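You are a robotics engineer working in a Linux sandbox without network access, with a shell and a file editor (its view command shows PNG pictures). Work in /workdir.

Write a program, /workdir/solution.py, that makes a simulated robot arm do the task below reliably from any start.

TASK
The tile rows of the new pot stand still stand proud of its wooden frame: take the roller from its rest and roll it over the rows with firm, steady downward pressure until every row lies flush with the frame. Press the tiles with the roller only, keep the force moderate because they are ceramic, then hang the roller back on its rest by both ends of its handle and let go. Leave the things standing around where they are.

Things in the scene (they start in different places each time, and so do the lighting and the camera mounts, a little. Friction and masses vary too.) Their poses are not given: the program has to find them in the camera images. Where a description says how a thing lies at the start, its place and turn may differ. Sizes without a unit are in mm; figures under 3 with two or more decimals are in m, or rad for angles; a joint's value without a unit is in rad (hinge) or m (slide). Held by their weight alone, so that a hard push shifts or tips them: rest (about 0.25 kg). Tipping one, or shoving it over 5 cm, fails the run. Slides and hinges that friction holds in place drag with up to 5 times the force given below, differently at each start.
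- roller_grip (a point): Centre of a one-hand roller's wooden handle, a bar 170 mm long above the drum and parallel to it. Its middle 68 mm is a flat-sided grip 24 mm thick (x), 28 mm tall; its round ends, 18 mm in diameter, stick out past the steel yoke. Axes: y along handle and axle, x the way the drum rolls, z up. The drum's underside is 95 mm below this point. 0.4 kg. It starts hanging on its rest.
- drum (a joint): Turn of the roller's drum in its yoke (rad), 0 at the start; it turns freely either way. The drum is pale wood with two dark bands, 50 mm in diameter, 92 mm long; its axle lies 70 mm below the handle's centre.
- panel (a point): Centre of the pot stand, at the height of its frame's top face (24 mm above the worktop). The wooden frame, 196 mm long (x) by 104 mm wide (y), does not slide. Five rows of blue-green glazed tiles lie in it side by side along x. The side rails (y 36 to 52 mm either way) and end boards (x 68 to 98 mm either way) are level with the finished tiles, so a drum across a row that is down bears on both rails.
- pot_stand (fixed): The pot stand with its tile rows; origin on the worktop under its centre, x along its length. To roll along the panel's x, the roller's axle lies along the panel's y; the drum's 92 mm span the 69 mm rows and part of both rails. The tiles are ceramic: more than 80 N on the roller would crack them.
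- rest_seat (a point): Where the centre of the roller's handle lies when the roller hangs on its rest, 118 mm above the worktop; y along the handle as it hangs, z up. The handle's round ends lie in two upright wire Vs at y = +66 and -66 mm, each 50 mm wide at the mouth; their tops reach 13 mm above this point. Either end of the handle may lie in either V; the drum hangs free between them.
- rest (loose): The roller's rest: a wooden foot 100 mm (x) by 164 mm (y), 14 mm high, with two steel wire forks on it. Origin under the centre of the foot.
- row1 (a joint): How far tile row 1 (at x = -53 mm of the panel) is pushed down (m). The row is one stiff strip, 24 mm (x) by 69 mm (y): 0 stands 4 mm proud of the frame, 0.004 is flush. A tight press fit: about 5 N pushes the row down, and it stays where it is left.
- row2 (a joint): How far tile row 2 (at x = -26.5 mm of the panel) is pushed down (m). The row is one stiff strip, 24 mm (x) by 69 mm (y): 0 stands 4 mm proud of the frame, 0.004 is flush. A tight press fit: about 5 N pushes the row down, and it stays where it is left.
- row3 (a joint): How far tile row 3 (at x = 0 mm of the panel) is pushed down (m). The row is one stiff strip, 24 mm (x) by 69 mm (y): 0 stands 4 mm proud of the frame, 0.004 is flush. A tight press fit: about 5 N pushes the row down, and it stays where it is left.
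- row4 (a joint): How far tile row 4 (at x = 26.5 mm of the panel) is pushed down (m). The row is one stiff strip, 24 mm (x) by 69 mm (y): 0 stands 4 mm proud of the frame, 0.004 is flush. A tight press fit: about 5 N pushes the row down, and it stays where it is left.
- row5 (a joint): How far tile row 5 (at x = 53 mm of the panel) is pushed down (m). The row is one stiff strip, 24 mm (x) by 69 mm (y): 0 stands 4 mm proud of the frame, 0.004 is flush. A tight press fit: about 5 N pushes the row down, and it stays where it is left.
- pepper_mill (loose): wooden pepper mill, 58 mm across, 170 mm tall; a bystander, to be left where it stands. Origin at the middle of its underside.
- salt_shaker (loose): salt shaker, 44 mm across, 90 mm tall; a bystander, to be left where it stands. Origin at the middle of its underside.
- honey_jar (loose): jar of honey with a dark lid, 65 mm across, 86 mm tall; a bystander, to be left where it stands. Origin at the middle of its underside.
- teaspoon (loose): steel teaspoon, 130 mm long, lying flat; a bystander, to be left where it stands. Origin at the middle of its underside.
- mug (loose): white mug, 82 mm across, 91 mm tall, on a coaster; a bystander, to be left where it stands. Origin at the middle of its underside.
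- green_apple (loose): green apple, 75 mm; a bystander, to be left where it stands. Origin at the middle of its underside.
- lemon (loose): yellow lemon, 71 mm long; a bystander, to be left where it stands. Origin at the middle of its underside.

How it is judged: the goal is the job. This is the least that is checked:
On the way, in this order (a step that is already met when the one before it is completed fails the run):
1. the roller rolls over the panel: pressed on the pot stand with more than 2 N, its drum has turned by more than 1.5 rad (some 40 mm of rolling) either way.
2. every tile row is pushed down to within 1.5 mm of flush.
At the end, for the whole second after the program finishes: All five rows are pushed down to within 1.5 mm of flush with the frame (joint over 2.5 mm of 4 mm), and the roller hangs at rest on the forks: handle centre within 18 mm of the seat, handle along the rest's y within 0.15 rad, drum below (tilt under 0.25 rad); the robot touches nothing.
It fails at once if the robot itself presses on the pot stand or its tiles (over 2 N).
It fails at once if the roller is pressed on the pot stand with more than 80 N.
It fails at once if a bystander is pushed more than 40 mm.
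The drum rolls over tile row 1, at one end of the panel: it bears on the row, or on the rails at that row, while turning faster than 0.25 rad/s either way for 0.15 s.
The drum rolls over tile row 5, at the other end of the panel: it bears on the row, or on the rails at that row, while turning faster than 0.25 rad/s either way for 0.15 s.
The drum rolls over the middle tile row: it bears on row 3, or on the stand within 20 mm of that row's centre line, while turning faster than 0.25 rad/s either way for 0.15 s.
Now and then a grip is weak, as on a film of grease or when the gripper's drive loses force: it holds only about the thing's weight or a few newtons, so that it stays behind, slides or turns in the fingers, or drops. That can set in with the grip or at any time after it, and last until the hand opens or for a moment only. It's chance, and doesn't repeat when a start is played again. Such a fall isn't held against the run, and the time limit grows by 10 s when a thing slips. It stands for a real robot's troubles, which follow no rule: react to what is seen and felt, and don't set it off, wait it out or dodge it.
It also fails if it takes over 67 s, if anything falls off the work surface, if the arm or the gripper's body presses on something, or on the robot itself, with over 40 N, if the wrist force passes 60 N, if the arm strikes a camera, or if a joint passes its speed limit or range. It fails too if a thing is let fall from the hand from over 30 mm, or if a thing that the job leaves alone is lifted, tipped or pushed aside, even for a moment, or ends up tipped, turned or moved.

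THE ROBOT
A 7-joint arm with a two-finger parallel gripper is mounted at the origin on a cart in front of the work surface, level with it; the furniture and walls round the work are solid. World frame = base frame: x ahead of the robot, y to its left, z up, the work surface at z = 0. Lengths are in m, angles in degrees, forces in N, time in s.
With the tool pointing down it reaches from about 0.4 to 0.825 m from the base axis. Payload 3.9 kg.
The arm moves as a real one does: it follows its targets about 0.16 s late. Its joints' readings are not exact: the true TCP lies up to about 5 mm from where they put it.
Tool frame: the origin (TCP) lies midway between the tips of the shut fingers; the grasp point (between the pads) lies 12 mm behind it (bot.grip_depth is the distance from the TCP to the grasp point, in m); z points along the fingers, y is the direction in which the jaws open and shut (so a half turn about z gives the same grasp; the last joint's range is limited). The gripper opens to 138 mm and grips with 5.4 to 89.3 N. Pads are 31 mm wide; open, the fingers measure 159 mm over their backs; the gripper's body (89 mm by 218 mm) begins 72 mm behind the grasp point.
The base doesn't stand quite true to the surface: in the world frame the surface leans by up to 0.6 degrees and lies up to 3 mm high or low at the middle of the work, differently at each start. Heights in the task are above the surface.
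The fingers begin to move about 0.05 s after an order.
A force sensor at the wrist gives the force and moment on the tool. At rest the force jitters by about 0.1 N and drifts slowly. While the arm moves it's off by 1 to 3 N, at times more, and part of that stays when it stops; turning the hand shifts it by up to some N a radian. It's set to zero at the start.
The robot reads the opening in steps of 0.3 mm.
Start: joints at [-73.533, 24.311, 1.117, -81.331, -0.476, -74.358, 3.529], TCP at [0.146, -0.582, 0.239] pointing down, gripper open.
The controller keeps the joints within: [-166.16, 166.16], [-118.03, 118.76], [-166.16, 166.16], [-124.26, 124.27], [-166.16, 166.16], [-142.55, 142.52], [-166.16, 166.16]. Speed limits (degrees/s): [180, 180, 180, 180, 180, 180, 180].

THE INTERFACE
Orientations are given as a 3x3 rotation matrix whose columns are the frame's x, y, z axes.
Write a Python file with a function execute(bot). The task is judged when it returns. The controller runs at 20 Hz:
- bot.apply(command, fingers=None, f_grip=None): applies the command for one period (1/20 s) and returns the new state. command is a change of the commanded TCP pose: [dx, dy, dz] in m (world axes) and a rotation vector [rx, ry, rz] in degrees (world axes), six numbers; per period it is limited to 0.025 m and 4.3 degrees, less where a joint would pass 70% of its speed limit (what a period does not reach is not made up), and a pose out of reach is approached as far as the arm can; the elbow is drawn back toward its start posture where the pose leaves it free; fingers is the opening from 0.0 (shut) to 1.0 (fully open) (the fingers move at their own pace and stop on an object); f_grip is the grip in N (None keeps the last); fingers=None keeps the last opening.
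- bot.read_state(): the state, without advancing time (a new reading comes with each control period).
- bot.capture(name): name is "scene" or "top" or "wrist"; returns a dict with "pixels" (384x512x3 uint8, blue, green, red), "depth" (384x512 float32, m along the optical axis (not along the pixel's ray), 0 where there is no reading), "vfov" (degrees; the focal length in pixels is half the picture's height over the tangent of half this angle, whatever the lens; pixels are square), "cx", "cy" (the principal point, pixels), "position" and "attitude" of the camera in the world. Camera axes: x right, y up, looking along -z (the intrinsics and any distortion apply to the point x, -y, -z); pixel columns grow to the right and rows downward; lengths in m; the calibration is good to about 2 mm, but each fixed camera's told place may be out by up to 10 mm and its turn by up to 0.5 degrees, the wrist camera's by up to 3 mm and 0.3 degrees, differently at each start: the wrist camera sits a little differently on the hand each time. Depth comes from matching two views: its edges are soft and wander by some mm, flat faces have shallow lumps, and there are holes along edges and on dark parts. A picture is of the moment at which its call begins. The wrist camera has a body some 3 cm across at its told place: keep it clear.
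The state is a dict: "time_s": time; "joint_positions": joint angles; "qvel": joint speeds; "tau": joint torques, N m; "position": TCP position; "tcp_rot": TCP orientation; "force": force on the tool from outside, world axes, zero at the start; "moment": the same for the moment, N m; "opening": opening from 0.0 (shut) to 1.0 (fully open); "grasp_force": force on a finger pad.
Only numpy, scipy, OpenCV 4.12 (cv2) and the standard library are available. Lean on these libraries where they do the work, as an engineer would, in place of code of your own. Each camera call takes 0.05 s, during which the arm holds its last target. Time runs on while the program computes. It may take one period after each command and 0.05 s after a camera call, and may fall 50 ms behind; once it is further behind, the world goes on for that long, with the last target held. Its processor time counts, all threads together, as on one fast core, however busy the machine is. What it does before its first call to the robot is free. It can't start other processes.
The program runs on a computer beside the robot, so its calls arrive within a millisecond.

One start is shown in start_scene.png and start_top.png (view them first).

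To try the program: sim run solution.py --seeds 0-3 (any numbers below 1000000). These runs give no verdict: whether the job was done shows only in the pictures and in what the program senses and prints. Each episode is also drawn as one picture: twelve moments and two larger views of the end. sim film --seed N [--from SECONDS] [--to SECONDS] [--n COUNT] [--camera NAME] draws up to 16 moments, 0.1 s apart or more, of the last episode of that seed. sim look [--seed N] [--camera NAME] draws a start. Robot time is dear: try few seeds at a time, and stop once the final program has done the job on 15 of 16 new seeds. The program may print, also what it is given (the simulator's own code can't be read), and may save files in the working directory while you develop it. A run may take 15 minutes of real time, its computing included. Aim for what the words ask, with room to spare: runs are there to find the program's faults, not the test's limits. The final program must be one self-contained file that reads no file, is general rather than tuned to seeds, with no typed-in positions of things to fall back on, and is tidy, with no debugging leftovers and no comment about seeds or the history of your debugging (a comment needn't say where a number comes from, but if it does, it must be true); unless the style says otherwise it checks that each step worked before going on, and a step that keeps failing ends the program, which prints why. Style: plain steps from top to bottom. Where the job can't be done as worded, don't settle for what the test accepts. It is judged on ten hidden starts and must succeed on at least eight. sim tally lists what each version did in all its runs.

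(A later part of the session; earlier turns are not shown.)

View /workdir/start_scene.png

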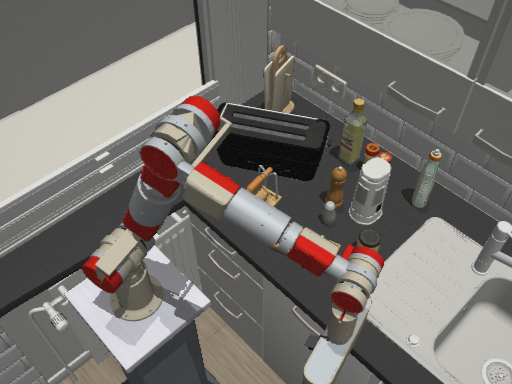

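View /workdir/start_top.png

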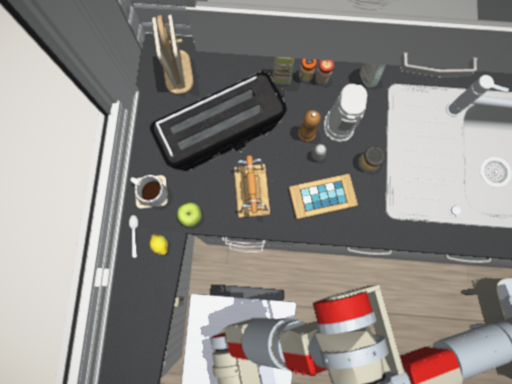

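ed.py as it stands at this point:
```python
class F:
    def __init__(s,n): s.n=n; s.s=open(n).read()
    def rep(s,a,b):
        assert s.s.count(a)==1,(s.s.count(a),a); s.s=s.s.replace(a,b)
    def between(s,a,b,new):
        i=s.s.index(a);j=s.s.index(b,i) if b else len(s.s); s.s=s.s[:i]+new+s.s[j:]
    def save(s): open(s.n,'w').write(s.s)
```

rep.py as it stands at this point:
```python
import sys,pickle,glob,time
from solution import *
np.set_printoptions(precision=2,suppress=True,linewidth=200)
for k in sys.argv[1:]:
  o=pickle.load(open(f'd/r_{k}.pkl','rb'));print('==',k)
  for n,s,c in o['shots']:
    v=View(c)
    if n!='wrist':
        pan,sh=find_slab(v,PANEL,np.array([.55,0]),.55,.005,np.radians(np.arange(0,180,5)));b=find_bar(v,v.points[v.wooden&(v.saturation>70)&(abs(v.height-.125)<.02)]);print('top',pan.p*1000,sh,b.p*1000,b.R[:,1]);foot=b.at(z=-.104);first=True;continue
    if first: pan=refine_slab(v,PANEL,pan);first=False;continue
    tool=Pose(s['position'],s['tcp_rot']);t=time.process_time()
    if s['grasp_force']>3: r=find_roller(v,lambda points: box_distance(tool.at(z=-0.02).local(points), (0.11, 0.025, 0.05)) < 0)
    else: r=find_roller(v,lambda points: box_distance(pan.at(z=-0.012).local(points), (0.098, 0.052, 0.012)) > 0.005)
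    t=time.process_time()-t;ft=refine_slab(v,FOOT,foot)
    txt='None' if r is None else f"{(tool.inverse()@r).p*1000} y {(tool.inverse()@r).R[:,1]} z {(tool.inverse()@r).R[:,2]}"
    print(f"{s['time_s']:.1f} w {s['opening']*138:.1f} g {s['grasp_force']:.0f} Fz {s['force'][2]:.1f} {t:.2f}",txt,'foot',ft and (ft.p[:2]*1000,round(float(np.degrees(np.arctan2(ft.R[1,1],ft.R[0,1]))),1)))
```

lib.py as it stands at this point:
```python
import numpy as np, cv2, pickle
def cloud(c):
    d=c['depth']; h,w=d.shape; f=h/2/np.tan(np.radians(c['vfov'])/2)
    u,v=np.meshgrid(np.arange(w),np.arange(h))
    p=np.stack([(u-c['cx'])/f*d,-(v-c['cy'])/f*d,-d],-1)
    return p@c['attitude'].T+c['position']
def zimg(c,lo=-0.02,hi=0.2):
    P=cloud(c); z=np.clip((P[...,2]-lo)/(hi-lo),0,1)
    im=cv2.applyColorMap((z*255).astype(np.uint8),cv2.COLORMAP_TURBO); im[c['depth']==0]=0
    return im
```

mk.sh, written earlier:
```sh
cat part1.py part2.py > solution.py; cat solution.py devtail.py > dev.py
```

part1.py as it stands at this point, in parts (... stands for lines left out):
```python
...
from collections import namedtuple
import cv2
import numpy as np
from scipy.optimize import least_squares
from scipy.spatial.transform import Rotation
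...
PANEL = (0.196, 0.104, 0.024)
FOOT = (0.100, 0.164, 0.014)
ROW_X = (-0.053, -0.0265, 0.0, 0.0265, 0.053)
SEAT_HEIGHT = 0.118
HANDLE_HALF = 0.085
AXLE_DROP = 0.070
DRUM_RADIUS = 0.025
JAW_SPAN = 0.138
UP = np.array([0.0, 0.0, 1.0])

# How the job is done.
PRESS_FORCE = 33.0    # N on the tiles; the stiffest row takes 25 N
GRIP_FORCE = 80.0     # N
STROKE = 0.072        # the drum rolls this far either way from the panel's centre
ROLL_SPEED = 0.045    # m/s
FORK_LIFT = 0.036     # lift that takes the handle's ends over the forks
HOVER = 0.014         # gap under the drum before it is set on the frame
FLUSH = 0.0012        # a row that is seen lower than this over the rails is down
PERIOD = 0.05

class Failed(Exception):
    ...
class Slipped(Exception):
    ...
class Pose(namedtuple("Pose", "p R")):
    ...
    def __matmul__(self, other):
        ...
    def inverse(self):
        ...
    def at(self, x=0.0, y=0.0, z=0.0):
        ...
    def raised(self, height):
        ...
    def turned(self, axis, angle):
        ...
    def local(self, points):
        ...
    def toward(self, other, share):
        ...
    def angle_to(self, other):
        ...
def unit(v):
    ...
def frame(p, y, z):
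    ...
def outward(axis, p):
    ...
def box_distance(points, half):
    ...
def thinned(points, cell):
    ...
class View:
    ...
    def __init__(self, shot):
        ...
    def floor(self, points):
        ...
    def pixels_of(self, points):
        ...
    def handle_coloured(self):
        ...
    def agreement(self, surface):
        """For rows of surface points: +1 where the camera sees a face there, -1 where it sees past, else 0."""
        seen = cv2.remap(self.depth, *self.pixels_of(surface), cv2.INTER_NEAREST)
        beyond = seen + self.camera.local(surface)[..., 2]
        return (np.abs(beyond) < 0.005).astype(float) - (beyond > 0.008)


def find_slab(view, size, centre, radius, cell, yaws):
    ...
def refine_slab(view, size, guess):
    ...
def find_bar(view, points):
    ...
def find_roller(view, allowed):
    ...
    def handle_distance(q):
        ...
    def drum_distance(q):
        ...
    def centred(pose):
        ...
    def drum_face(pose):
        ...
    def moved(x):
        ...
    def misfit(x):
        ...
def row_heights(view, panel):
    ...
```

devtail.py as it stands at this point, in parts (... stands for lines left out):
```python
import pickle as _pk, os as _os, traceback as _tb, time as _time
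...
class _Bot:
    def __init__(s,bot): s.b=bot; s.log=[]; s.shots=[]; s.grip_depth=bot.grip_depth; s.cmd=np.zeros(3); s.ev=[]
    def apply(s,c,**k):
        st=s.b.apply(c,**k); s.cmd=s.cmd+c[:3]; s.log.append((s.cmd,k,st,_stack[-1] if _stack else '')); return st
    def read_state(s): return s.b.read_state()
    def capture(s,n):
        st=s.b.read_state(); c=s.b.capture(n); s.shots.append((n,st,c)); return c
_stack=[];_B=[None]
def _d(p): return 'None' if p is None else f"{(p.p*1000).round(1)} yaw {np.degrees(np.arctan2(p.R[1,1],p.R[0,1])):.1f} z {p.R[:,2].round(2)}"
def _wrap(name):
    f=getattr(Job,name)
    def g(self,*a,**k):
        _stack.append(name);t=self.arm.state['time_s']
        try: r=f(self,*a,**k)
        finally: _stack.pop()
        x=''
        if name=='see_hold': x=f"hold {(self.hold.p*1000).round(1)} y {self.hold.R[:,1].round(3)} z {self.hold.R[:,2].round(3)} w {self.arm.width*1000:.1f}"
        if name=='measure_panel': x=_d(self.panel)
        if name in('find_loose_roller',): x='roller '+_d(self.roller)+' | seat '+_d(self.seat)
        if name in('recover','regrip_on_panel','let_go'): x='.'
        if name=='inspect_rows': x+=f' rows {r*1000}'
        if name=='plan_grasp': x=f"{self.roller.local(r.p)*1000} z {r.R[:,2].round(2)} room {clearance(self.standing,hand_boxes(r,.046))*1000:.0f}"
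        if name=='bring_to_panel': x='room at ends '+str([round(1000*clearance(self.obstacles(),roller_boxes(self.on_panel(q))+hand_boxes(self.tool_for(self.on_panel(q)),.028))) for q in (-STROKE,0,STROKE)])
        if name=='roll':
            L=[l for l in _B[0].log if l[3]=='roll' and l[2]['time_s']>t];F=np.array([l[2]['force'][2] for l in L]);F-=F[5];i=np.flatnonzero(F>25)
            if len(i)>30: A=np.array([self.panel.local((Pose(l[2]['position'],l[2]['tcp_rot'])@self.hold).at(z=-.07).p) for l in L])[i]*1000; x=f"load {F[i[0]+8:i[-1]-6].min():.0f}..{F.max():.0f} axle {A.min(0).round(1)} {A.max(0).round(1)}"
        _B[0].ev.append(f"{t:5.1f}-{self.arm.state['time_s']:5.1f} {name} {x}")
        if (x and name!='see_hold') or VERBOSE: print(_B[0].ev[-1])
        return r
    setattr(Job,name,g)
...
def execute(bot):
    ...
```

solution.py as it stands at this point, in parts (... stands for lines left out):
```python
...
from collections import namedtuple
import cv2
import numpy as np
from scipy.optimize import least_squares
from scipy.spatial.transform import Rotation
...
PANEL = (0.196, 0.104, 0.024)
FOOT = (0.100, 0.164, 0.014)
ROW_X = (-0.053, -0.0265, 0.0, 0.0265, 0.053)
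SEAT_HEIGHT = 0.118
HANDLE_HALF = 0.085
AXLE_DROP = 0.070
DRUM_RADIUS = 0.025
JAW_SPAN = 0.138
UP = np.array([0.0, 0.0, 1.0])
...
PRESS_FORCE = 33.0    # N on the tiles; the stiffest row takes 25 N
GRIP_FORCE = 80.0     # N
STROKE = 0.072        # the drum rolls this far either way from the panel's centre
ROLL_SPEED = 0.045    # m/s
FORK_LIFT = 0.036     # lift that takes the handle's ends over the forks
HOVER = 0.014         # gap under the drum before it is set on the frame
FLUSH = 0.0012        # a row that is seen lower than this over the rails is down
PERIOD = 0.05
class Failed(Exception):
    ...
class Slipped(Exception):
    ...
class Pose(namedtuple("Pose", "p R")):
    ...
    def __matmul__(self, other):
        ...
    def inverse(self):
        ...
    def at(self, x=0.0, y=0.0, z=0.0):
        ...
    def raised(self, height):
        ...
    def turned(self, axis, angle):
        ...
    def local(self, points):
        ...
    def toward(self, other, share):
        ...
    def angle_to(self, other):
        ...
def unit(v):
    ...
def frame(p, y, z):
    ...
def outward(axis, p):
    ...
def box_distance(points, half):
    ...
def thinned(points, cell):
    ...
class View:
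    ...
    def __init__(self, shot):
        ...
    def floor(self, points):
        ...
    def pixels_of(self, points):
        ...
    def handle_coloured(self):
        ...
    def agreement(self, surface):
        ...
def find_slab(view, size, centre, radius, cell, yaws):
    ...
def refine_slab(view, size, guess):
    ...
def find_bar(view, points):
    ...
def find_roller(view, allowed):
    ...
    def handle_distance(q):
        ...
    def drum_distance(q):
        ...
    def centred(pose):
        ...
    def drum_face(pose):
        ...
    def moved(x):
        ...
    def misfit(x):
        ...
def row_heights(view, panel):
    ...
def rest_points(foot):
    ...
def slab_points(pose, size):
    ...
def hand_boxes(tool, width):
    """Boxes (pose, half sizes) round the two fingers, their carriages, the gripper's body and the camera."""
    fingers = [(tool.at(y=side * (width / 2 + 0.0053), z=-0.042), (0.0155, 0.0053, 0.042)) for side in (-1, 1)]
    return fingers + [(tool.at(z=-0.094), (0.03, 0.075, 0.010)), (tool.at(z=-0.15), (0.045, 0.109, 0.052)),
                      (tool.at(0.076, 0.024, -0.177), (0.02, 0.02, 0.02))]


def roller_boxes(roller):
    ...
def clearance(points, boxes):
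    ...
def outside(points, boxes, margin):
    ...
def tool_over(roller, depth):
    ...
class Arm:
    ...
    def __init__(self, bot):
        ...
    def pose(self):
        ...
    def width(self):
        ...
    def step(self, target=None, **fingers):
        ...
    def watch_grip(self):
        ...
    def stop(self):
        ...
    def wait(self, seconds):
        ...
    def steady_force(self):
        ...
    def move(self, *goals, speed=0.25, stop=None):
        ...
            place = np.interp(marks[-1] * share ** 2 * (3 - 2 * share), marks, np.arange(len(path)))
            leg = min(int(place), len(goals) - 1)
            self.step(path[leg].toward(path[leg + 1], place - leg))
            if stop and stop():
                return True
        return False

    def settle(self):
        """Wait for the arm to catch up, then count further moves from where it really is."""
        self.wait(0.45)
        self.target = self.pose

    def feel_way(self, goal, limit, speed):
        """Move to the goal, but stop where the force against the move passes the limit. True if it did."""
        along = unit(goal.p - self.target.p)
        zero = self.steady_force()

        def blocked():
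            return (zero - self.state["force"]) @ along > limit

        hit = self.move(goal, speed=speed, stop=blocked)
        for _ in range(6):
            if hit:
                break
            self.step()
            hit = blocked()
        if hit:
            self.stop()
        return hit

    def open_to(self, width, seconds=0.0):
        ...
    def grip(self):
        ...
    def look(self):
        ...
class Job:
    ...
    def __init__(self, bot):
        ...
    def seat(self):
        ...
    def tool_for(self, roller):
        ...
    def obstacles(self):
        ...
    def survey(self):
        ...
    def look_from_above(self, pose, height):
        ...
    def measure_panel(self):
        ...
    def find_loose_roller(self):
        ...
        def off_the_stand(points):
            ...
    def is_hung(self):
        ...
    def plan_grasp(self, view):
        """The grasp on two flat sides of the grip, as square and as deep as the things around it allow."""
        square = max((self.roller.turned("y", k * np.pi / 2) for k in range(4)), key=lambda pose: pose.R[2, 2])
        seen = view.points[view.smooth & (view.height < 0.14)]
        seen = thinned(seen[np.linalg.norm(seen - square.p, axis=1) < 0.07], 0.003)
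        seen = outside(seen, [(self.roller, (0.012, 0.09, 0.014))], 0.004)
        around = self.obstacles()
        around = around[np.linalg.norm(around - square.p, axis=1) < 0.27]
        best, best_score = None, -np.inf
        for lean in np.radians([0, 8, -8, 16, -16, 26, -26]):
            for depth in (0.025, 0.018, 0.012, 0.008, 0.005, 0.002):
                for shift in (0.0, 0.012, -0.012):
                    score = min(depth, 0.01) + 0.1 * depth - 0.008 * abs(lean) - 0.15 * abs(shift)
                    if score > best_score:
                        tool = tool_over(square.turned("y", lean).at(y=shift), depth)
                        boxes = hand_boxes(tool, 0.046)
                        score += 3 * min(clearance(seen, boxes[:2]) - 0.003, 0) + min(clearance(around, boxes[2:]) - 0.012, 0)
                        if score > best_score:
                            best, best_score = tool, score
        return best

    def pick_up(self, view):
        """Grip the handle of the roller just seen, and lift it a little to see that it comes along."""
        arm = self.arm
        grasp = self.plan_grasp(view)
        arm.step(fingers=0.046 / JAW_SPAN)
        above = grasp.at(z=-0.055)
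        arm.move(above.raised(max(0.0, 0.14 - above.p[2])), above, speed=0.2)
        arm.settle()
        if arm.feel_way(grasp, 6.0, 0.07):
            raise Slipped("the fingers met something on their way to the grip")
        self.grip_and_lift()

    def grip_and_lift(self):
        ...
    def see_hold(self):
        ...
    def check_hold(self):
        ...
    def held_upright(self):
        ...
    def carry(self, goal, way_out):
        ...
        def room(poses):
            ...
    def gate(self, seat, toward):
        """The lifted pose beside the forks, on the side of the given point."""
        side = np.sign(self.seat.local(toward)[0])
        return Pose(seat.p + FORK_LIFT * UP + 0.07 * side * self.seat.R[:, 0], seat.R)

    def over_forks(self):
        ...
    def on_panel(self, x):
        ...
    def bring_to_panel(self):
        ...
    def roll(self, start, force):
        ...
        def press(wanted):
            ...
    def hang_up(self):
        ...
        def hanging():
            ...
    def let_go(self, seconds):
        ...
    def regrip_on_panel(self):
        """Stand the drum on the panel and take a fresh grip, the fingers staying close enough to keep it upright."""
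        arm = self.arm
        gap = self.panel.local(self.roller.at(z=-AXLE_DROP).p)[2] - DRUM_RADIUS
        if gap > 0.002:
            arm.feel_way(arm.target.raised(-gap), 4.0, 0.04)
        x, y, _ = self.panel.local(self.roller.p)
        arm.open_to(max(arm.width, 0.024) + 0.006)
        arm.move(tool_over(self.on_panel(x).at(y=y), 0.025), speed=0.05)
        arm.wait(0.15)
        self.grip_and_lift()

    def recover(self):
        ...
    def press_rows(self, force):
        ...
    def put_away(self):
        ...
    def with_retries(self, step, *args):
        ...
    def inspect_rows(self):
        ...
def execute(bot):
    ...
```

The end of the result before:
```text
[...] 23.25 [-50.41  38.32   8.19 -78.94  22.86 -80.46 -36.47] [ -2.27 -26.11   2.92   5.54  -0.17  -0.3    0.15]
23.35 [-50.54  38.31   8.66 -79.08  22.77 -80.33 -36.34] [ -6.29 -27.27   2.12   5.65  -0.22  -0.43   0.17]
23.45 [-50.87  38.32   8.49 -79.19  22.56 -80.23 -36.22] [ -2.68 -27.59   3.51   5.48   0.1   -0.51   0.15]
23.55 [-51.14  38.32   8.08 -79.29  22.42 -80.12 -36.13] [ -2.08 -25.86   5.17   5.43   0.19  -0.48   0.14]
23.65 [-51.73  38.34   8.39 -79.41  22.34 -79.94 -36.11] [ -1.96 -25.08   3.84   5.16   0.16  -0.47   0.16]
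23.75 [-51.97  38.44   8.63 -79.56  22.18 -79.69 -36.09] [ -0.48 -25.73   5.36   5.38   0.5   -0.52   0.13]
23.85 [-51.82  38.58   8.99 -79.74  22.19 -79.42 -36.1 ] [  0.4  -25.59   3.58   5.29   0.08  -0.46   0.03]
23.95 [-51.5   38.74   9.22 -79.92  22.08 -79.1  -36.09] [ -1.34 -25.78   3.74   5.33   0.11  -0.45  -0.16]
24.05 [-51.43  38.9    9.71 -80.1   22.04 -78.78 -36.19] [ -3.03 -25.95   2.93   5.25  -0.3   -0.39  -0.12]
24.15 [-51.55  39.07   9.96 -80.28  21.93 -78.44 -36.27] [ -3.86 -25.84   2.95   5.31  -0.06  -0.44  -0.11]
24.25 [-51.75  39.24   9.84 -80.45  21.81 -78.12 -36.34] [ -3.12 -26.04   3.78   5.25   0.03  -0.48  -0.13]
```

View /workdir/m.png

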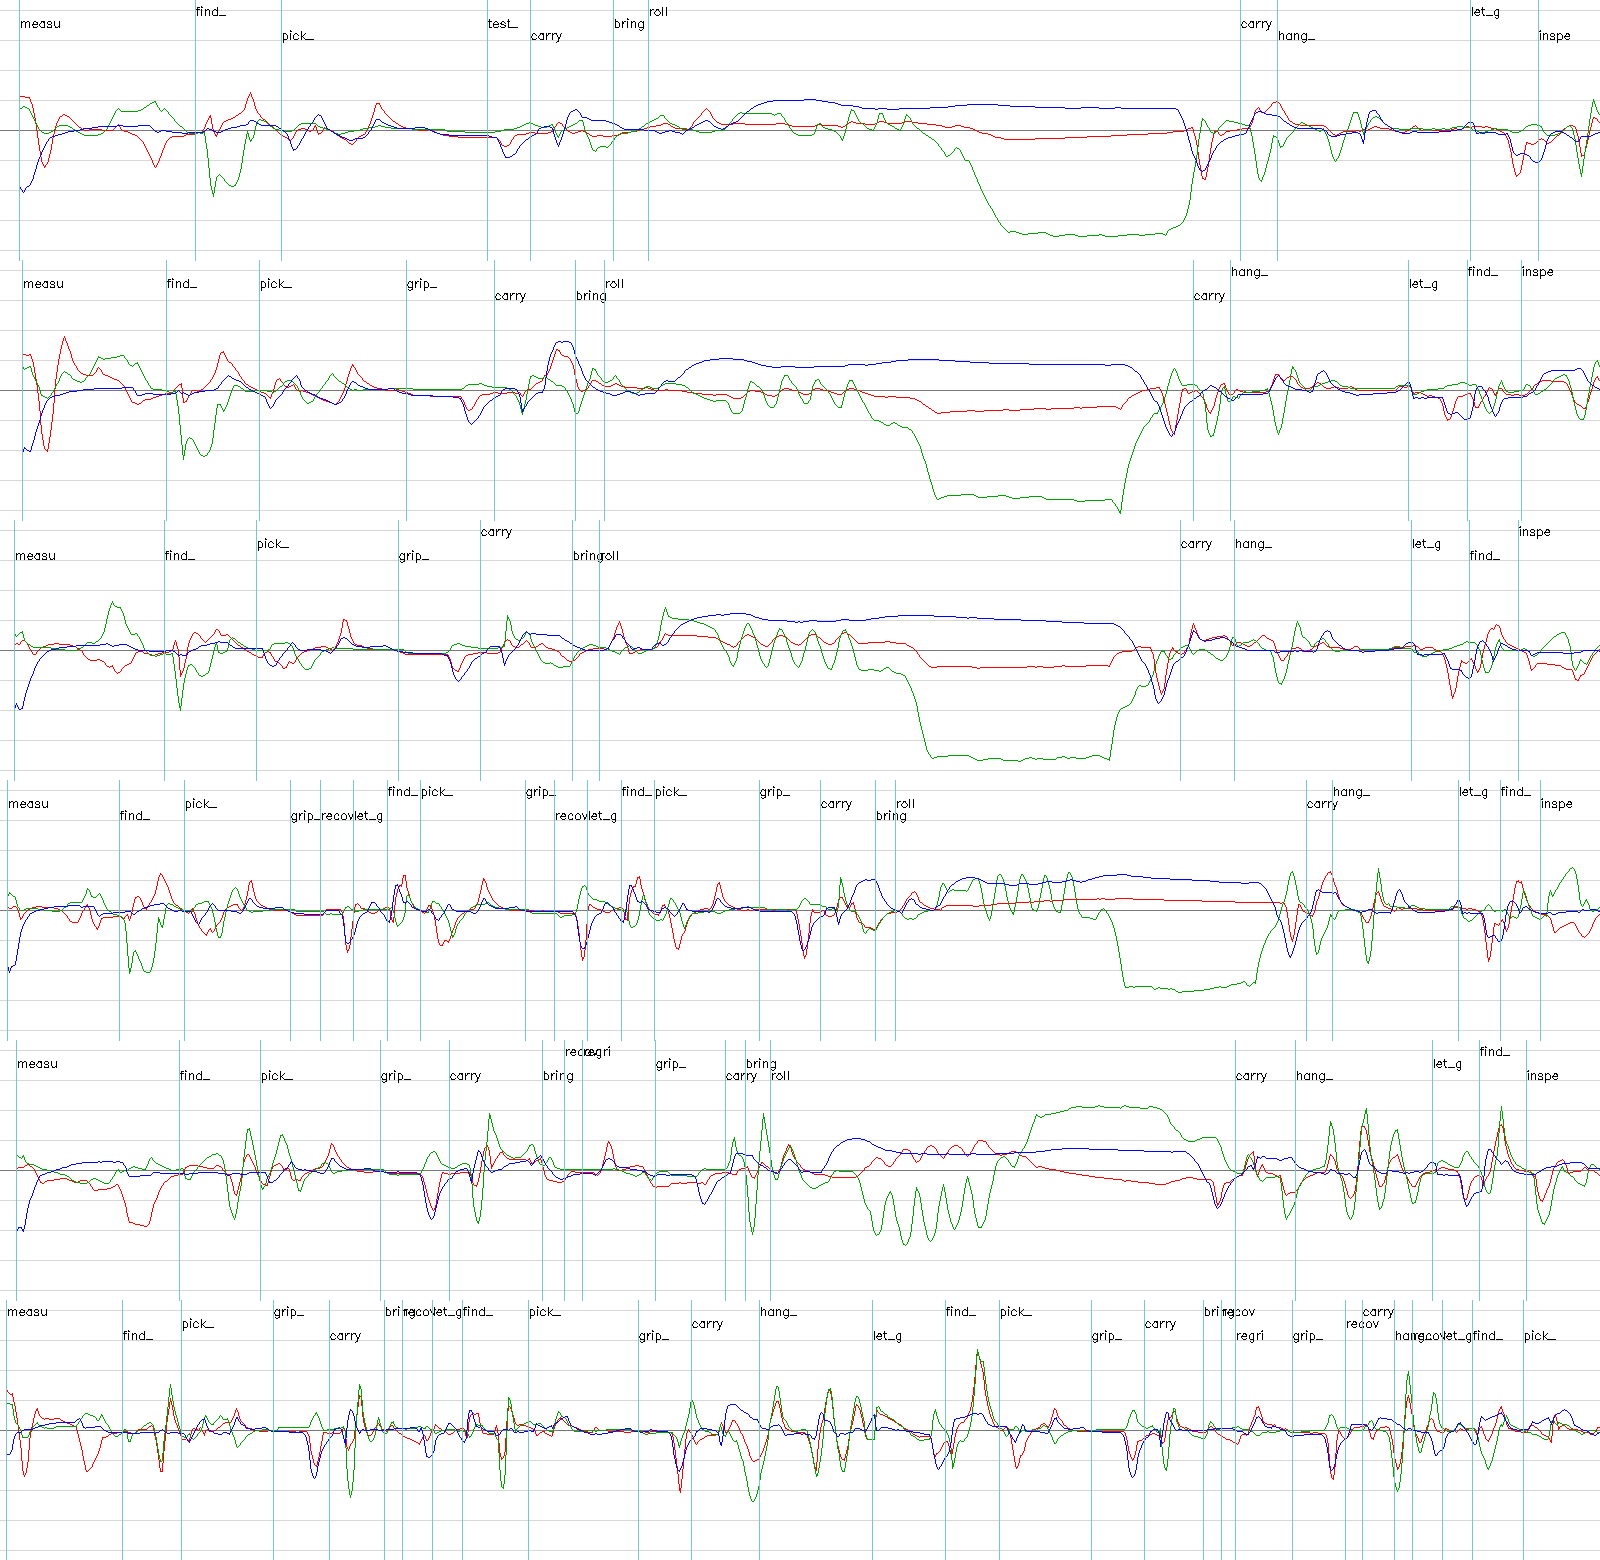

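```bash
cd /workdir; python3 - <<'E'
from ed import F
f=F('part1.py')
f.rep('''        """For rows of surface points: +1 where the camera sees a face there, -1 where it sees past, else 0."""''',
'''        """For rows of surface points: +1 if the camera sees a face there, -1 if not, 0 if the place is hidden."""''')
f.rep("        return (np.abs(beyond) < 0.005).astype(float) - (beyond > 0.008)\n","        return np.where(np.abs(beyond) < 0.005, 1.0, np.where(beyond > -0.025, -1.0, 0.0))\n")
f.save()
f=F('part2.py')
f.between("    def settle(self)","    def feel_way",'''    def settle(self):
        """Wait until the arm is still, then count further moves from where it really is."""
        trail = []
        while len(trail) < 24:
            self.step()
            trail.append(self.pose.p)
            if len(trail) >= 9 and np.linalg.norm(np.ptp(trail[-5:], axis=0)) < 0.001:
                self.target = self.pose
                return

''')
f.rep("0.07 * side","0.085 * side")
f.between("        arm.open_to(max(arm.width","        self.grip_and_lift()\n\n    def recover",'''        fresh = tool_over(self.on_panel(x).at(y=y), 0.025)
        width = arm.width
        if fresh.p[2] < arm.pose.p[2] - 0.008:
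            arm.open_to(width + 0.0015)
        arm.move(fresh, speed=0.05)
        arm.wait(0.25)
        self.roller = self.on_panel(x).at(y=y)
        arm.held = None
        arm.step(fingers=(width + 0.014) / JAW_SPAN)
        arm.step()
''')
f.rep("        x, y, _ = self.panel.local(self.roller.p)\n        fresh","        x, y, _ = self.panel.local(self.roller.at(z=-AXLE_DROP).p)\n        fresh")
f.save()
f=F('devtail.py')
f.rep("        st=s.b.apply(c,**k);","        k=_fault(s,k); st=s.b.apply(c,**k);")
f.rep("_stack=[];","def _fault(s,k): return k\n_stack=[];")
f.rep("    setattr(Job,name,g)","    g.__name__=name; setattr(Job,name,g)")
f.rep("if (x and name!='see_hold') or VERBOSE","if (x and (name!='see_hold' or 'recover' in _stack)) or VERBOSE")
f.save()
E
sh mk.sh; OMP_NUM_THREADS=1 python3 rep.py 713520 862760 967096| cut -c1-110 | grep -E "None|^4[67]|==|^2[0-9]"
cat > f1.py <<'E'
# emulate a drive that loses force during rolling, twice, each time until the fingers are opened
def _fault(s,k):
    k=dict(k);d=s.__dict__;d.setdefault('n',0);d.setdefault('count',0)
    if _stack and _stack[-1]=='roll': d['count']+=1
    if d['count']==(70,45,999)[d['n']] and not d.get('weak'): d['weak']=True;d['n']+=1;d['count']=0;k['f_grip']=5.4;print('INJECT',s.log[-1][2]['time_s'])
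    if d.get('weak') and k.get('fingers',0)>0: d['weak']=False
    return k
E
cat dev.py f1.py > devf.py; sim run devf.py --seeds 5; sim run dev.py --seeds 3,7,8
```

```text
== 713520
21.8 w 28.7 g 77 Fz -3.4 0.08 [ 0.27  0.5  -5.37] y [ 1.   -0.   -0.01] z [-0.   -0.99  0.12] foot (array([ 49
28.0 w 46.1 g 0 Fz -0.4 0.09 [37.85 -3.47 97.9 ] y [ 1. -0. -0.] z [-0.    0.06 -1.  ] foot (array([ 491.27, -
46.8 w 29.0 g 79 Fz 6.5 0.07 [-9.84 -0.65 -8.7 ] y [ 1.   -0.   -0.01] z [0.   0.99 0.13] foot (array([ 487.92
47.6 w 29.0 g 77 Fz -3.7 0.08 [-9.84 -0.44 -8.58] y [ 1. -0. -0.] z [0.   0.99 0.12] foot (array([ 487.92, -35
== 862760
20.2 w 46.1 g 0 Fz -1.3 0.08 [ 47.76 -67.88 177.39] y [1.   0.02 0.  ] z [ 0.02 -0.99  0.15] foot (array([ 449
21.1 w 46.1 g 0 Fz -1.1 0.08 [ 39.25   0.93 177.49] y [1.   0.01 0.01] z [ 0.01 -0.99  0.15] foot (array([ 449
25.0 w 29.2 g 79 Fz 5.5 0.09 [ 1.83  0.96 -5.85] y [ 1.   -0.   -0.01] z [-0.   -0.99  0.13] foot (array([ 451
25.4 w 29.2 g 79 Fz 5.0 0.08 [ 1.8   0.91 -5.9 ] y [ 1.   -0.   -0.01] z [-0.   -0.99  0.13] foot (array([ 451
27.9 w 46.1 g 0 Fz -1.6 0.07 [ 46.    -6.85 176.8 ] y [ 1.   -0.03  0.  ] z [-0.03 -0.99  0.15] foot (array([ 
== 967096
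27.8 w 27.9 g 80 Fz -5.4 0.09 [  1.49  -2.61 -21.17] y [ 1. -0.  0.] z [ 0.   -0.24 -0.97] foot (array([ 546.6
29.6 w 27.9 g 80 Fz -5.4 0.09 [  1.11  -2.4  -20.82] y [ 1.   -0.01 -0.  ] z [-0.   -0.24 -0.97] foot (array([
36.1 w 46.1 g 0 Fz -1.8 0.05 None foot (array([ 545.03, -209.84]), -0.2)
seed 5: stopped at 30.97 s: the arm or the gripper's body pressed on something with over 40 N (gripper body/arm wrist3 on toaster_c0) (30.97 s, 0.17 s of it while the program computed)
  peaks (forces smoothed over 0.04 s; joint_speed as a share of its limit): {'wrist_N': 51.02, 'joint_speed': 0.25}
  printed:
      0.0-  3.6 measure_panel [469.8  -0.6  18.4] yaw -21.0 z [ 0.01 -0.01  1.  ]
      3.6-  5.4 find_loose_roller roller [ 450.4 -183.2  110.2] yaw -19.1 z [ 0.01 -0.01  1.  ] | seat [ 451.8 -184.1  110.8] yaw -19.1 z [ 0.01 -0.01  1.  ]
      5.4-  5.4 plan_grasp [  0.  -0. -25.] z [-0.01  0.01 -1.  ] room 114
      9.7- 11.7 bring_to_panel room at ends [-2, 23, 43]
    INJECT 15.175
    15.2 s: the fingers lost their hold
     15.6- 15.6 see_hold hold [  1.4   0.4 -29.3] y [ 1.    -0.004 -0.029] z [-0.029 -0.185 -0.982] w 28.1
    16.0 s: the fingers lost their hold
     16.3- 16.3 see_hold hold [  1.7   0.7 -27.3] y [ 1.    -0.007 -0.008] z [-0.008 -0.012 -1.   ] w 24.0
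     17.7- 17.7 see_hold hold [  1.8   0.3 -26.4] y [ 1.     0.003 -0.023] z [-0.023 -0.015 -1.   ] w 23.4
     18.5- 18.5 see_hold hold [  2.1   0.4 -26.6] y [ 1.     0.002 -0.016] z [-0.016 -0.014 -1.   ] w 23.4
     16.3- 18.5 regrip_on_panel .
     16.0- 18.5 recover .
     18.5- 19.8 bring_to_panel room at ends [-2, 24, 43]
    INJECT 22.025
    22.1 s: the fingers lost their hold
     22.4- 22.4 see_hold hold [  1.1   0.7 -31. ] y [ 1.    -0.006 -0.03 ] z [-0.03   0.01  -0.999] w 24.0
     23.8- 23.8 see_hold hold [  3.    0.8 -24.9] y [ 1.    -0.004 -0.003] z [-0.003  0.01  -1.   ] w 23.4
     24.6- 24.6 see_hold hold [  3.9   0.7 -24.8] y [ 1.    -0.003 -0.003] z [-0.003  0.007 -1.   ] w 23.4
     22.4- 24.6 regrip_on_panel .
     22.1- 24.6 recover .
     24.6- 25.3 bring_to_panel room at ends [-1, 24, 43]
    log 40803 end 30.9
seed 5 drawn, picture: /workdir/pics/film_16_5.png
1 run
seed 3: ran (33.48 s, 0.13 s of it while the program computed)
  peaks (forces smoothed over 0.04 s; joint_speed as a share of its limit): {'wrist_N': 32.65, 'joint_speed': 0.17}
  printed:
      0.0-  3.2 measure_panel [516.  -85.   20.3] yaw 10.5 z [-0.   -0.01  1.  ]
      3.2-  5.5 find_loose_roller roller [ 492.1 -326.   111.9] yaw -14.6 z [-0. -0.  1.] | seat [ 493.1 -326.2  113. ] yaw -13.8 z [-0.   -0.01  1.  ]
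      5.5-  5.5 plan_grasp [ -0.   0. -25.] z [ 0.  0. -1.] room 110
     10.1- 12.4 bring_to_panel room at ends [40, 52, 21]
     12.4- 23.6 roll load 30..36 axle [-71.1   3.8  23.2] [81.1  5.4 24.1]
     28.3- 29.4 let_go .
     29.4- 30.3 find_loose_roller roller [ 489.  -326.1  112. ] yaw -14.4 z [-0.01  0.    1.  ] | seat [ 492.8 -327.3  113. ] yaw -14.3 z [-0.   -0.01  1.  ]
     30.3- 32.1 inspect_rows  rows [ 0.0144 -0.282  -0.1152 -0.3788 -0.2326]
    Done: the rows are flush and the roller hangs on its rest.
    log 156262 end 32.1
seed 7: ran (31.93 s, 0.18 s of it while the program computed)
  peaks (forces smoothed over 0.04 s; joint_speed as a share of its limit): {'wrist_N': 36.58, 'joint_speed': 0.38}
  printed:
      0.0-  3.8 measure_panel [459.7  34.8  23.1] yaw -5.0 z [ 0.   -0.01  1.  ]
      3.8-  5.6 find_loose_roller roller [ 477.2 -159.4  114.7] yaw 12.5 z [ 0.   -0.01  1.  ] | seat [ 475.3 -159.7  115.4] yaw 12.6 z [ 0.   -0.01  1.  ]
      5.6-  5.6 plan_grasp [  0.   0. -25.] z [-0.    0.01 -1.  ] room 116
      9.8- 11.9 bring_to_panel room at ends [1, 30, 50]
     11.9- 22.4 roll load 29..41 axle [-72.4  -0.5  24. ] [78.3  2.8 24.6]
     26.8- 27.8 let_go .
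     27.8- 28.8 find_loose_roller roller [ 471.8 -157.8  114.8] yaw 12.7 z [-0.  0.  1.] | seat [ 473.1 -158.3  115.5] yaw 12.6 z [ 0.   -0.01  1.  ]
     28.8- 30.6 inspect_rows  rows [-0.3541 -0.2652 -0.1426 -0.2711 -0.3998]
    Done: the rows are flush and the roller hangs on its rest.
    log 795793 end 30.6
seed 8: ran (41.04 s, 0.14 s of it while the program computed)
  peaks (forces smoothed over 0.04 s; joint_speed as a share of its limit): {'wrist_N': 34.26, 'joint_speed': 0.23}
  printed:
      0.0-  2.8 measure_panel [ 498.6 -256.7   21.8] yaw -5.5 z [ 0.01 -0.    1.  ]
      2.8-  5.0 find_loose_roller roller [483.2 -72.4 115. ] yaw -5.9 z [0.01 0.   1.  ] | seat [483.6 -73.  116. ] yaw -5.9 z [0.01 0.   1.  ]
      5.0-  5.0 plan_grasp [  0.  -0. -25.] z [-0.01 -0.   -1.  ] room 63
      9.1- 10.9 bring_to_panel room at ends [19, 40, 36]
    16.1 s: the handle gave way in the fingers under the load
     16.4- 16.4 see_hold hold [  5.8  -1.1 -30.9] y [ 1.    -0.001 -0.008] z [-0.008 -0.006 -1.   ] w 23.2
     17.9- 17.9 see_hold hold [  4.4  -1.  -26.5] y [ 1.    -0.006 -0.01 ] z [-0.011 -0.014 -1.   ] w 23.4
     18.6- 18.6 see_hold hold [  3.9  -1.  -26.5] y [ 1.    -0.002 -0.01 ] z [-0.01  -0.016 -1.   ] w 23.4
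     16.4- 18.6 regrip_on_panel .
     16.1- 18.6 recover .
     18.6- 20.2 bring_to_panel room at ends [19, 40, 36]
     20.2- 31.3 roll load 30..40 axle [-71.2  -2.2  23.8] [74.5 -1.1 24. ]
     35.6- 36.6 let_go .
     36.6- 37.6 find_loose_roller roller [481.9 -73.3 115.1] yaw -6.5 z [0.01 0.01 1.  ] | seat [483.5 -74.1 116.1] yaw -6.4 z [0.01 0.   1.  ]
     37.6- 39.7 inspect_rows  rows [-0.1241 -0.0282 -0.2666 -0.2086 -0.232 ]
    Done: the rows are flush and the roller hangs on its rest.
    log 935220 end 39.7
seed 3 drawn, picture: /workdir/pics/film_19_3.png
seed 7 drawn, picture: /workdir/pics/film_19_7.png
seed 8 drawn, picture: /workdir/pics/film_19_8.png
3 run
```

```bash
cd /workdir; cat > probe2.py <<'E'
import pickle,time
def execute(bot):
    pickle.dump(bot.capture('top'),open(f'/workdir/d/top_{time.time_ns()%10**9}.pkl','wb'))
E
sim run probe2.py --seeds 100-129 | tail -1; ls d/top* | wc -l
```

View /workdir/pics/film_16_5.png

```text
30 run
30
```

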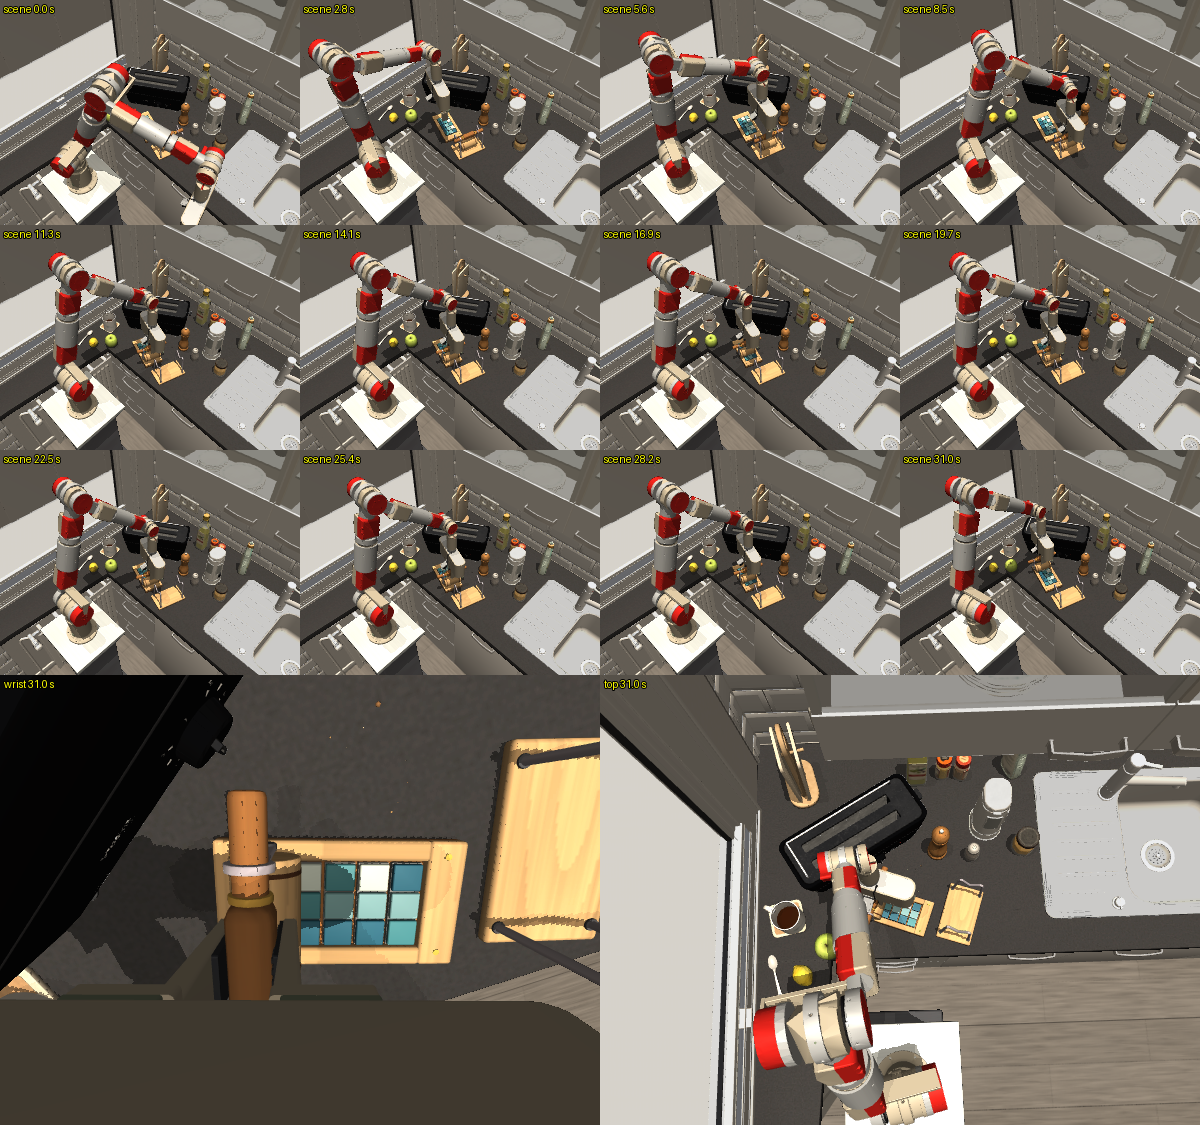

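```bash
cd /workdir; python3 - <<'E'
from ed import F
f=F('part1.py')
f.rep("STROKE = 0.072        # the drum rolls this far either way from the panel's centre","STROKE = 0.068        # the drum rolls this far either way from the panel's centre\nGRIP_DEPTH = 0.020    # the fingertips reach this far past the handle's centre\nROOM = 0.022          # gap to keep from the things standing around")
f.save()
f=F('part2.py')
f.rep('''their carriages, the gripper's body and the camera."""''','''the gripper's body and the camera."""''')
f.rep('''[(tool.at(z=-0.094), (0.03, 0.075, 0.010)), (tool.at(z=-0.15), (0.045, 0.109, 0.052)),
                      (tool.at(0.076, 0.024, -0.177), (0.02, 0.02, 0.02))]''','''[(tool.at(z=-0.144), (0.045, 0.109, 0.06)), (tool.at(0.076, 0.024, -0.177), (0.02, 0.02, 0.02))]''')
f.rep("(0.025, 0.018, 0.012, 0.008, 0.005, 0.002)","(GRIP_DEPTH, 0.013, 0.008, 0.005, 0.002)")
f.rep(".at(y=y), 0.025)",".at(y=y), GRIP_DEPTH)")
f.save()
E
sh mk.sh; cat > lay.py <<'E'
import pickle,glob,time
from solution import *
np.set_printoptions(precision=0,suppress=True,linewidth=220)
class B:
    def __init__(s,c): s.c=c
    def capture(s,n): return s.c
    def read_state(s): return dict(position=np.zeros(3),tcp_rot=np.eye(3))
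def jobs():
    shots=[pickle.load(open(f,'rb')) for f in sorted(glob.glob('d/top_*'))]+[pickle.load(open(f,'rb'))['top'] for f in sorted(glob.glob('d/p0_*'))]
    for c in shots:
        j=Job(B(c));j.survey();v=View(c);j.panel=refine_slab(v,PANEL,j.panel);j.foot=frame(j.foot.p,j.foot.R[:,1]*(1,1,0),UP)
        j.hold=tool_over(j.seat,GRIP_DEPTH).inverse()@j.seat
        yield j,c
if __name__=='__main__':
  ims=[]
  for j,c in jobs():
    O=j.obstacles();out=[]
    def room(r): return np.array([clearance(O,roller_boxes(r)),clearance(O,hand_boxes(j.tool_for(r),.024)[2:])])*1000
    for sg in (-1,1):
        out.append(np.array([room(j.panel.at(x=sg*STROKE,z=.025).turned('y',-sg*np.radians(l)).at(z=.07)) for l in (0,8,16)]).T.ravel())
    y=lambda p:np.degrees(np.arctan2(p.R[1,1],p.R[0,1]))
    print(np.r_[j.panel.p[:2]*1000,y(j.panel),j.seat.p[:2]*1000,y(j.seat)],'seat',np.array([clearance(j.standing,roller_boxes(j.seat)),clearance(j.standing,hand_boxes(j.tool_for(j.seat),.046))])*1000,'mid',room(j.on_panel(0)),*out)
    ims.append(c['pixels'][70:250,160:410])
  cv2.imwrite('m.png',np.vstack([np.hstack(ims[i:i+6]) for i in range(0,36,6)]))
E
python3 lay.py
```

View /workdir/m.png

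```text
[ 474.  -20.  -11.  529. -209.   13.] seat [54. 70.] mid [80. 42.] [37. 43. 47. -1.  9. 30.] [63. 69. 68. 55. 70. 57.]
[ 486. -211.    6.  474.   21.  -13.] seat [70. 26.] mid [35. 93.] [77. 70. 62. 59. 76. 94.] [ 44.  38.  33. 109. 111. 108.]
[ 474.   10.  -12.  471. -179.   -9.] seat [42. 97.] mid [78. 31.] [30. 40. 48. -6.  5. 22.] [58. 55. 53. 56. 64. 49.]
[ 445. -286.   -0.  511.  -98.  -19.] seat [60. 45.] mid [78. 90.] [64. 71. 72. 56. 73. 92.] [ 88.  84.  81. 132. 113.  98.]
[ 464.  -95.   -8.  462. -278.   -5.] seat [ 96. 107.] mid [70. 69.] [84. 90. 84. 44. 59. 77.] [53. 50. 48. 52. 65. 79.]
[ 471. -298.   22.  446.  -12.   19.] seat [81. 93.] mid [ 80. 109.] [ 64.  64.  64.  88. 110.  91.] [ 42.  49.  48. 105. 109. 110.]
[ 428. -185.  -14.  444.   60.    4.] seat [70. 49.] mid [ 79. 110.] [ 84.  81.  79.  74.  90. 108.] [106. 100.  95. 145. 140. 128.]
[ 464.  -68.   11.  546. -246.    3.] seat [57. 63.] mid [87. 69.] [90. 93. 94. 88. 94. 78.] [50. 47. 45. 56. 68. 82.]
[ 465.   40.   35.  560. -199.   -5.] seat [41. 12.] mid [43. 52.] [56. 57. 58. 69. 63. 52.] [39. 39. 40. 12. 29. 51.]
[ 446. -351.  -47.  516.  -75.   17.] seat [58. 52.] mid [ 92. 115.] [49. 53. 57. 67. 81. 98.] [151. 144. 134. 137. 121. 105.]
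[ 447.   10.   16.  433. -193.  -13.] seat [ 81. 129.] mid [65. 76.] [52. 55. 56. 63. 65. 74.] [55. 63. 64. 57. 78. 82.]
[ 527. -275.   -0.  464.  -78.   20.] seat [97. 82.] mid [52. 56.] [18. 19. 19. 54. 59. 62.] [26. 26. 28. 89. 75. 66.]
[ 492.  -64.  -38.  487. -349.   17.] seat [ 50. 105.] mid [61. 30.] [ 51.  60.  61. -11.   4.  19.] [85. 83. 81. 92. 73. 50.]
[ 445. -264.  -14.  519.  -60.   -8.] seat [51. 30.] mid [112.  86.] [64. 69. 72. 52. 69. 88.] [123. 120. 117. 146. 124. 104.]
[ 488. -303.   -7.  476.  -74.    1.] seat [79. 77.] mid [ 55. 107.] [ 25.  30.  34.  61.  83. 103.] [ 54.  51.  48. 118.  99.  80.]
[ 460. -303.   -2.  460.    9.   -4.] seat [62. 33.] mid [ 75. 113.] [ 64.  63.  61. 106. 116. 122.] [ 77.  75.  73. 148. 129. 108.]
[ 462.  -54.   -4.  458. -317.    1.] seat [ 70. 117.] mid [88. 59.] [47. 51. 55. 18. 32. 46.] [61. 63. 66. 81. 86. 73.]
[ 467.  -27.    5.  456. -305.   10.] seat [75. 92.] mid [65. 51.] [43. 43. 44. 20. 30. 41.] [59. 62. 59. 82. 72. 60.]
[ 411. -286.   -1.  521.  -80.    2.] seat [69. 61.] mid [118.  84.] [73. 70. 68. 54. 70. 88.] [120. 119. 117. 131. 121. 101.]
[ 427. -329.    9.  488. -108.   17.] seat [78. 96.] mid [83. 80.] [68. 65. 63. 55. 69. 86.] [ 94.  90.  87. 138. 115.  95.]
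[ 444. -317.  -13.  455. -124.   -5.] seat [ 94. 109.] mid [56. 79.] [60. 56. 53. 55. 69. 85.] [ 95.  88.  82. 130. 110.  92.]
[ 495.  -11.   -6.  545. -337.    7.] seat [70. 62.] mid [34. 34.] [22. 28. 37. -3.  9. 26.] [34. 31. 25. 72. 60. 47.]
[ 436. -291.   14.  428.  -71.   -6.] seat [132. 100.] mid [96. 91.] [75. 73. 72. 62. 84. 97.] [ 64.  66.  69. 139. 121. 103.]
[ 469. -243.    7.  496.  -49.   15.] seat [55. 61.] mid [61. 66.] [28. 31. 35. 53. 65. 78.] [ 29.  31.  35. 111.  97.  77.]
[ 405. -261.    3.  445.  -60.  -17.] seat [116.  68.] mid [47. 87.] [67. 66. 62. 57. 77. 87.] [64. 58. 53. 95. 94. 92.]
[ 477. -261.   -6.  496.   -8.   12.] seat [47. 44.] mid [ 48. 110.] [ 26.  26.  26.  61.  83. 101.] [ 46.  46.  46. 111.  97.  84.]
[ 463.    6.   19.  517. -200.    1.] seat [52. 78.] mid [48. 64.] [40. 40. 40. 49. 54. 61.] [63. 61. 59. 59. 72. 71.]
[ 509. -312.  -18.  479.  -53.   15.] seat [71. 17.] mid [41. 40.] [44. 44. 43. 12. 25. 42.] [ 68.  61.  55. 101.  80.  60.]
[ 538. -289.  -15.  462.  -56.   -3.] seat [58. 75.] mid [31. 59.] [30. 30. 31. 41. 46. 59.] [18. 18. 17. 73. 70. 70.]
[ 487.   44.   32.  457. -219.   -4.] seat [67. 76.] mid [13. 45.] [20. 18. 18. 46. 45. 44.] [28. 28. 28. 45. 45. 45.]
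[ 515.  -91.   11.  496. -332.  -15.] seat [ 52. 103.] mid [55. 61.] [41. 46. 50. 42. 48. 56.] [21. 21. 24. 75. 75. 69.]
[ 424.   46.   17.  544. -202.   -5.] seat [44. 54.] mid [79. 61.] [36. 34. 32. 79. 67. 55.] [20. 30. 39. 61. 63. 68.]
[ 465. -273.  -11.  494.  -69.  -16.] seat [81. 48.] mid [38. 79.] [34. 31. 30. 55. 70. 76.] [85. 76. 68. 79. 74. 71.]
[ 475. -168.   -9.  462.   21.   10.] seat [59. 54.] mid [69. 77.] [48. 48. 48. 54. 71. 89.] [ 63.  67.  71. 101.  94.  80.]
[ 459. -299.   -0.  468.  -84.  -14.] seat [77. 68.] mid [61. 81.] [46. 53. 57. 57. 71. 87.] [ 37.  37.  38. 119. 115.  97.]
[ 467.    2.  -20.  447. -181.  -19.] seat [ 82. 111.] mid [85. 24.] [35. 42. 50. -9.  4. 19.] [48. 46. 43. 56. 61. 40.]
```

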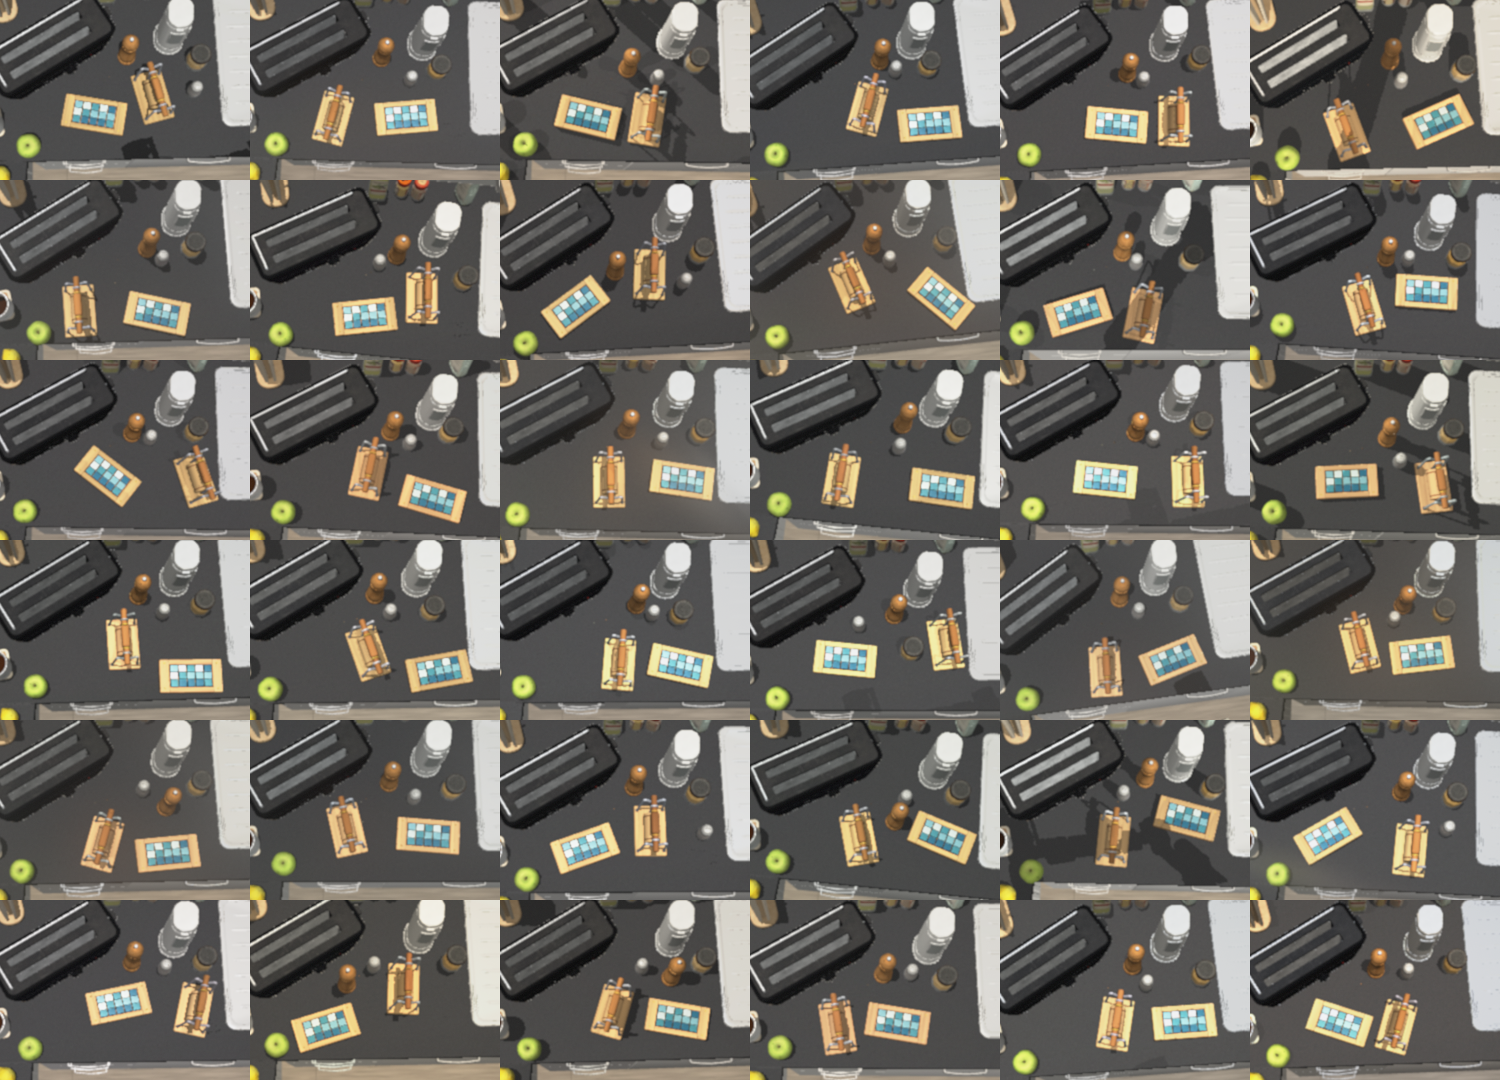

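```bash
cd /workdir; python3 -c "
from lib import *
for f in ('p1_6','p1_7'):
  o=pickle.load(open(f'd/{f}.pkl','rb'));s=o['log'][-1][2]
  P=np.vstack([cloud(o[k])[o[k]['depth']>0] for k in ('s3','t3')]);q=(P-s['position'])@s['tcp_rot']
  for z in np.arange(.08,.5,.03):
    m=(-q[:,2]>z)&(-q[:,2]<z+.03)&(abs(q[:,1])<.125)&(abs(q[:,0])<.11)
    if m.sum()>20: print(round(z,2),m.sum(),np.percentile(q[m,0],[1,99]).round(3),np.percentile(q[m,1],[1,99]).round(3))
"
```

```text
0.08 159 [-0.058  0.107] [-0.106  0.104]
0.11 543 [-0.058  0.037] [-0.1    0.106]
0.14 532 [-0.033  0.043] [-0.096  0.109]
0.17 696 [-0.034  0.041] [-0.115  0.108]
0.2 1714 [-0.032  0.029] [-0.099  0.103]
0.23 205 [-0.078  0.059] [-0.102  0.022]
0.26 198 [-0.079  0.033] [-0.092  0.021]
0.29 264 [-0.029  0.029] [-0.077  0.02 ]
0.32 248 [-0.048  0.04 ] [-0.095  0.011]
0.35 1519 [-0.069  0.03 ] [-0.09   0.009]
0.38 697 [-0.108  0.012] [-0.076  0.005]
0.41 808 [-0.109 -0.046] [-0.062 -0.012]
0.44 158 [-0.11  -0.093] [-0.055 -0.02 ]
0.08 167 [-0.059  0.073] [-0.106  0.103]
0.11 409 [-0.052  0.015] [-0.099  0.108]
0.14 498 [-0.033  0.042] [-0.105  0.108]
0.17 1883 [-0.033  0.026] [-0.104  0.108]
0.2 533 [-0.032  0.019] [-0.098  0.103]
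0.23 198 [-0.046  0.021] [-0.095  0.025]
0.26 207 [-0.028  0.012] [-0.085  0.025]
0.29 263 [-0.055  0.037] [-0.092  0.021]
0.32 336 [-0.068  0.032] [-0.116  0.013]
0.35 1922 [-0.087  0.021] [-0.09   0.008]
0.38 696 [-0.108 -0.034] [-0.071 -0.015]
0.41 630 [-0.109 -0.067] [-0.065 -0.016]
```

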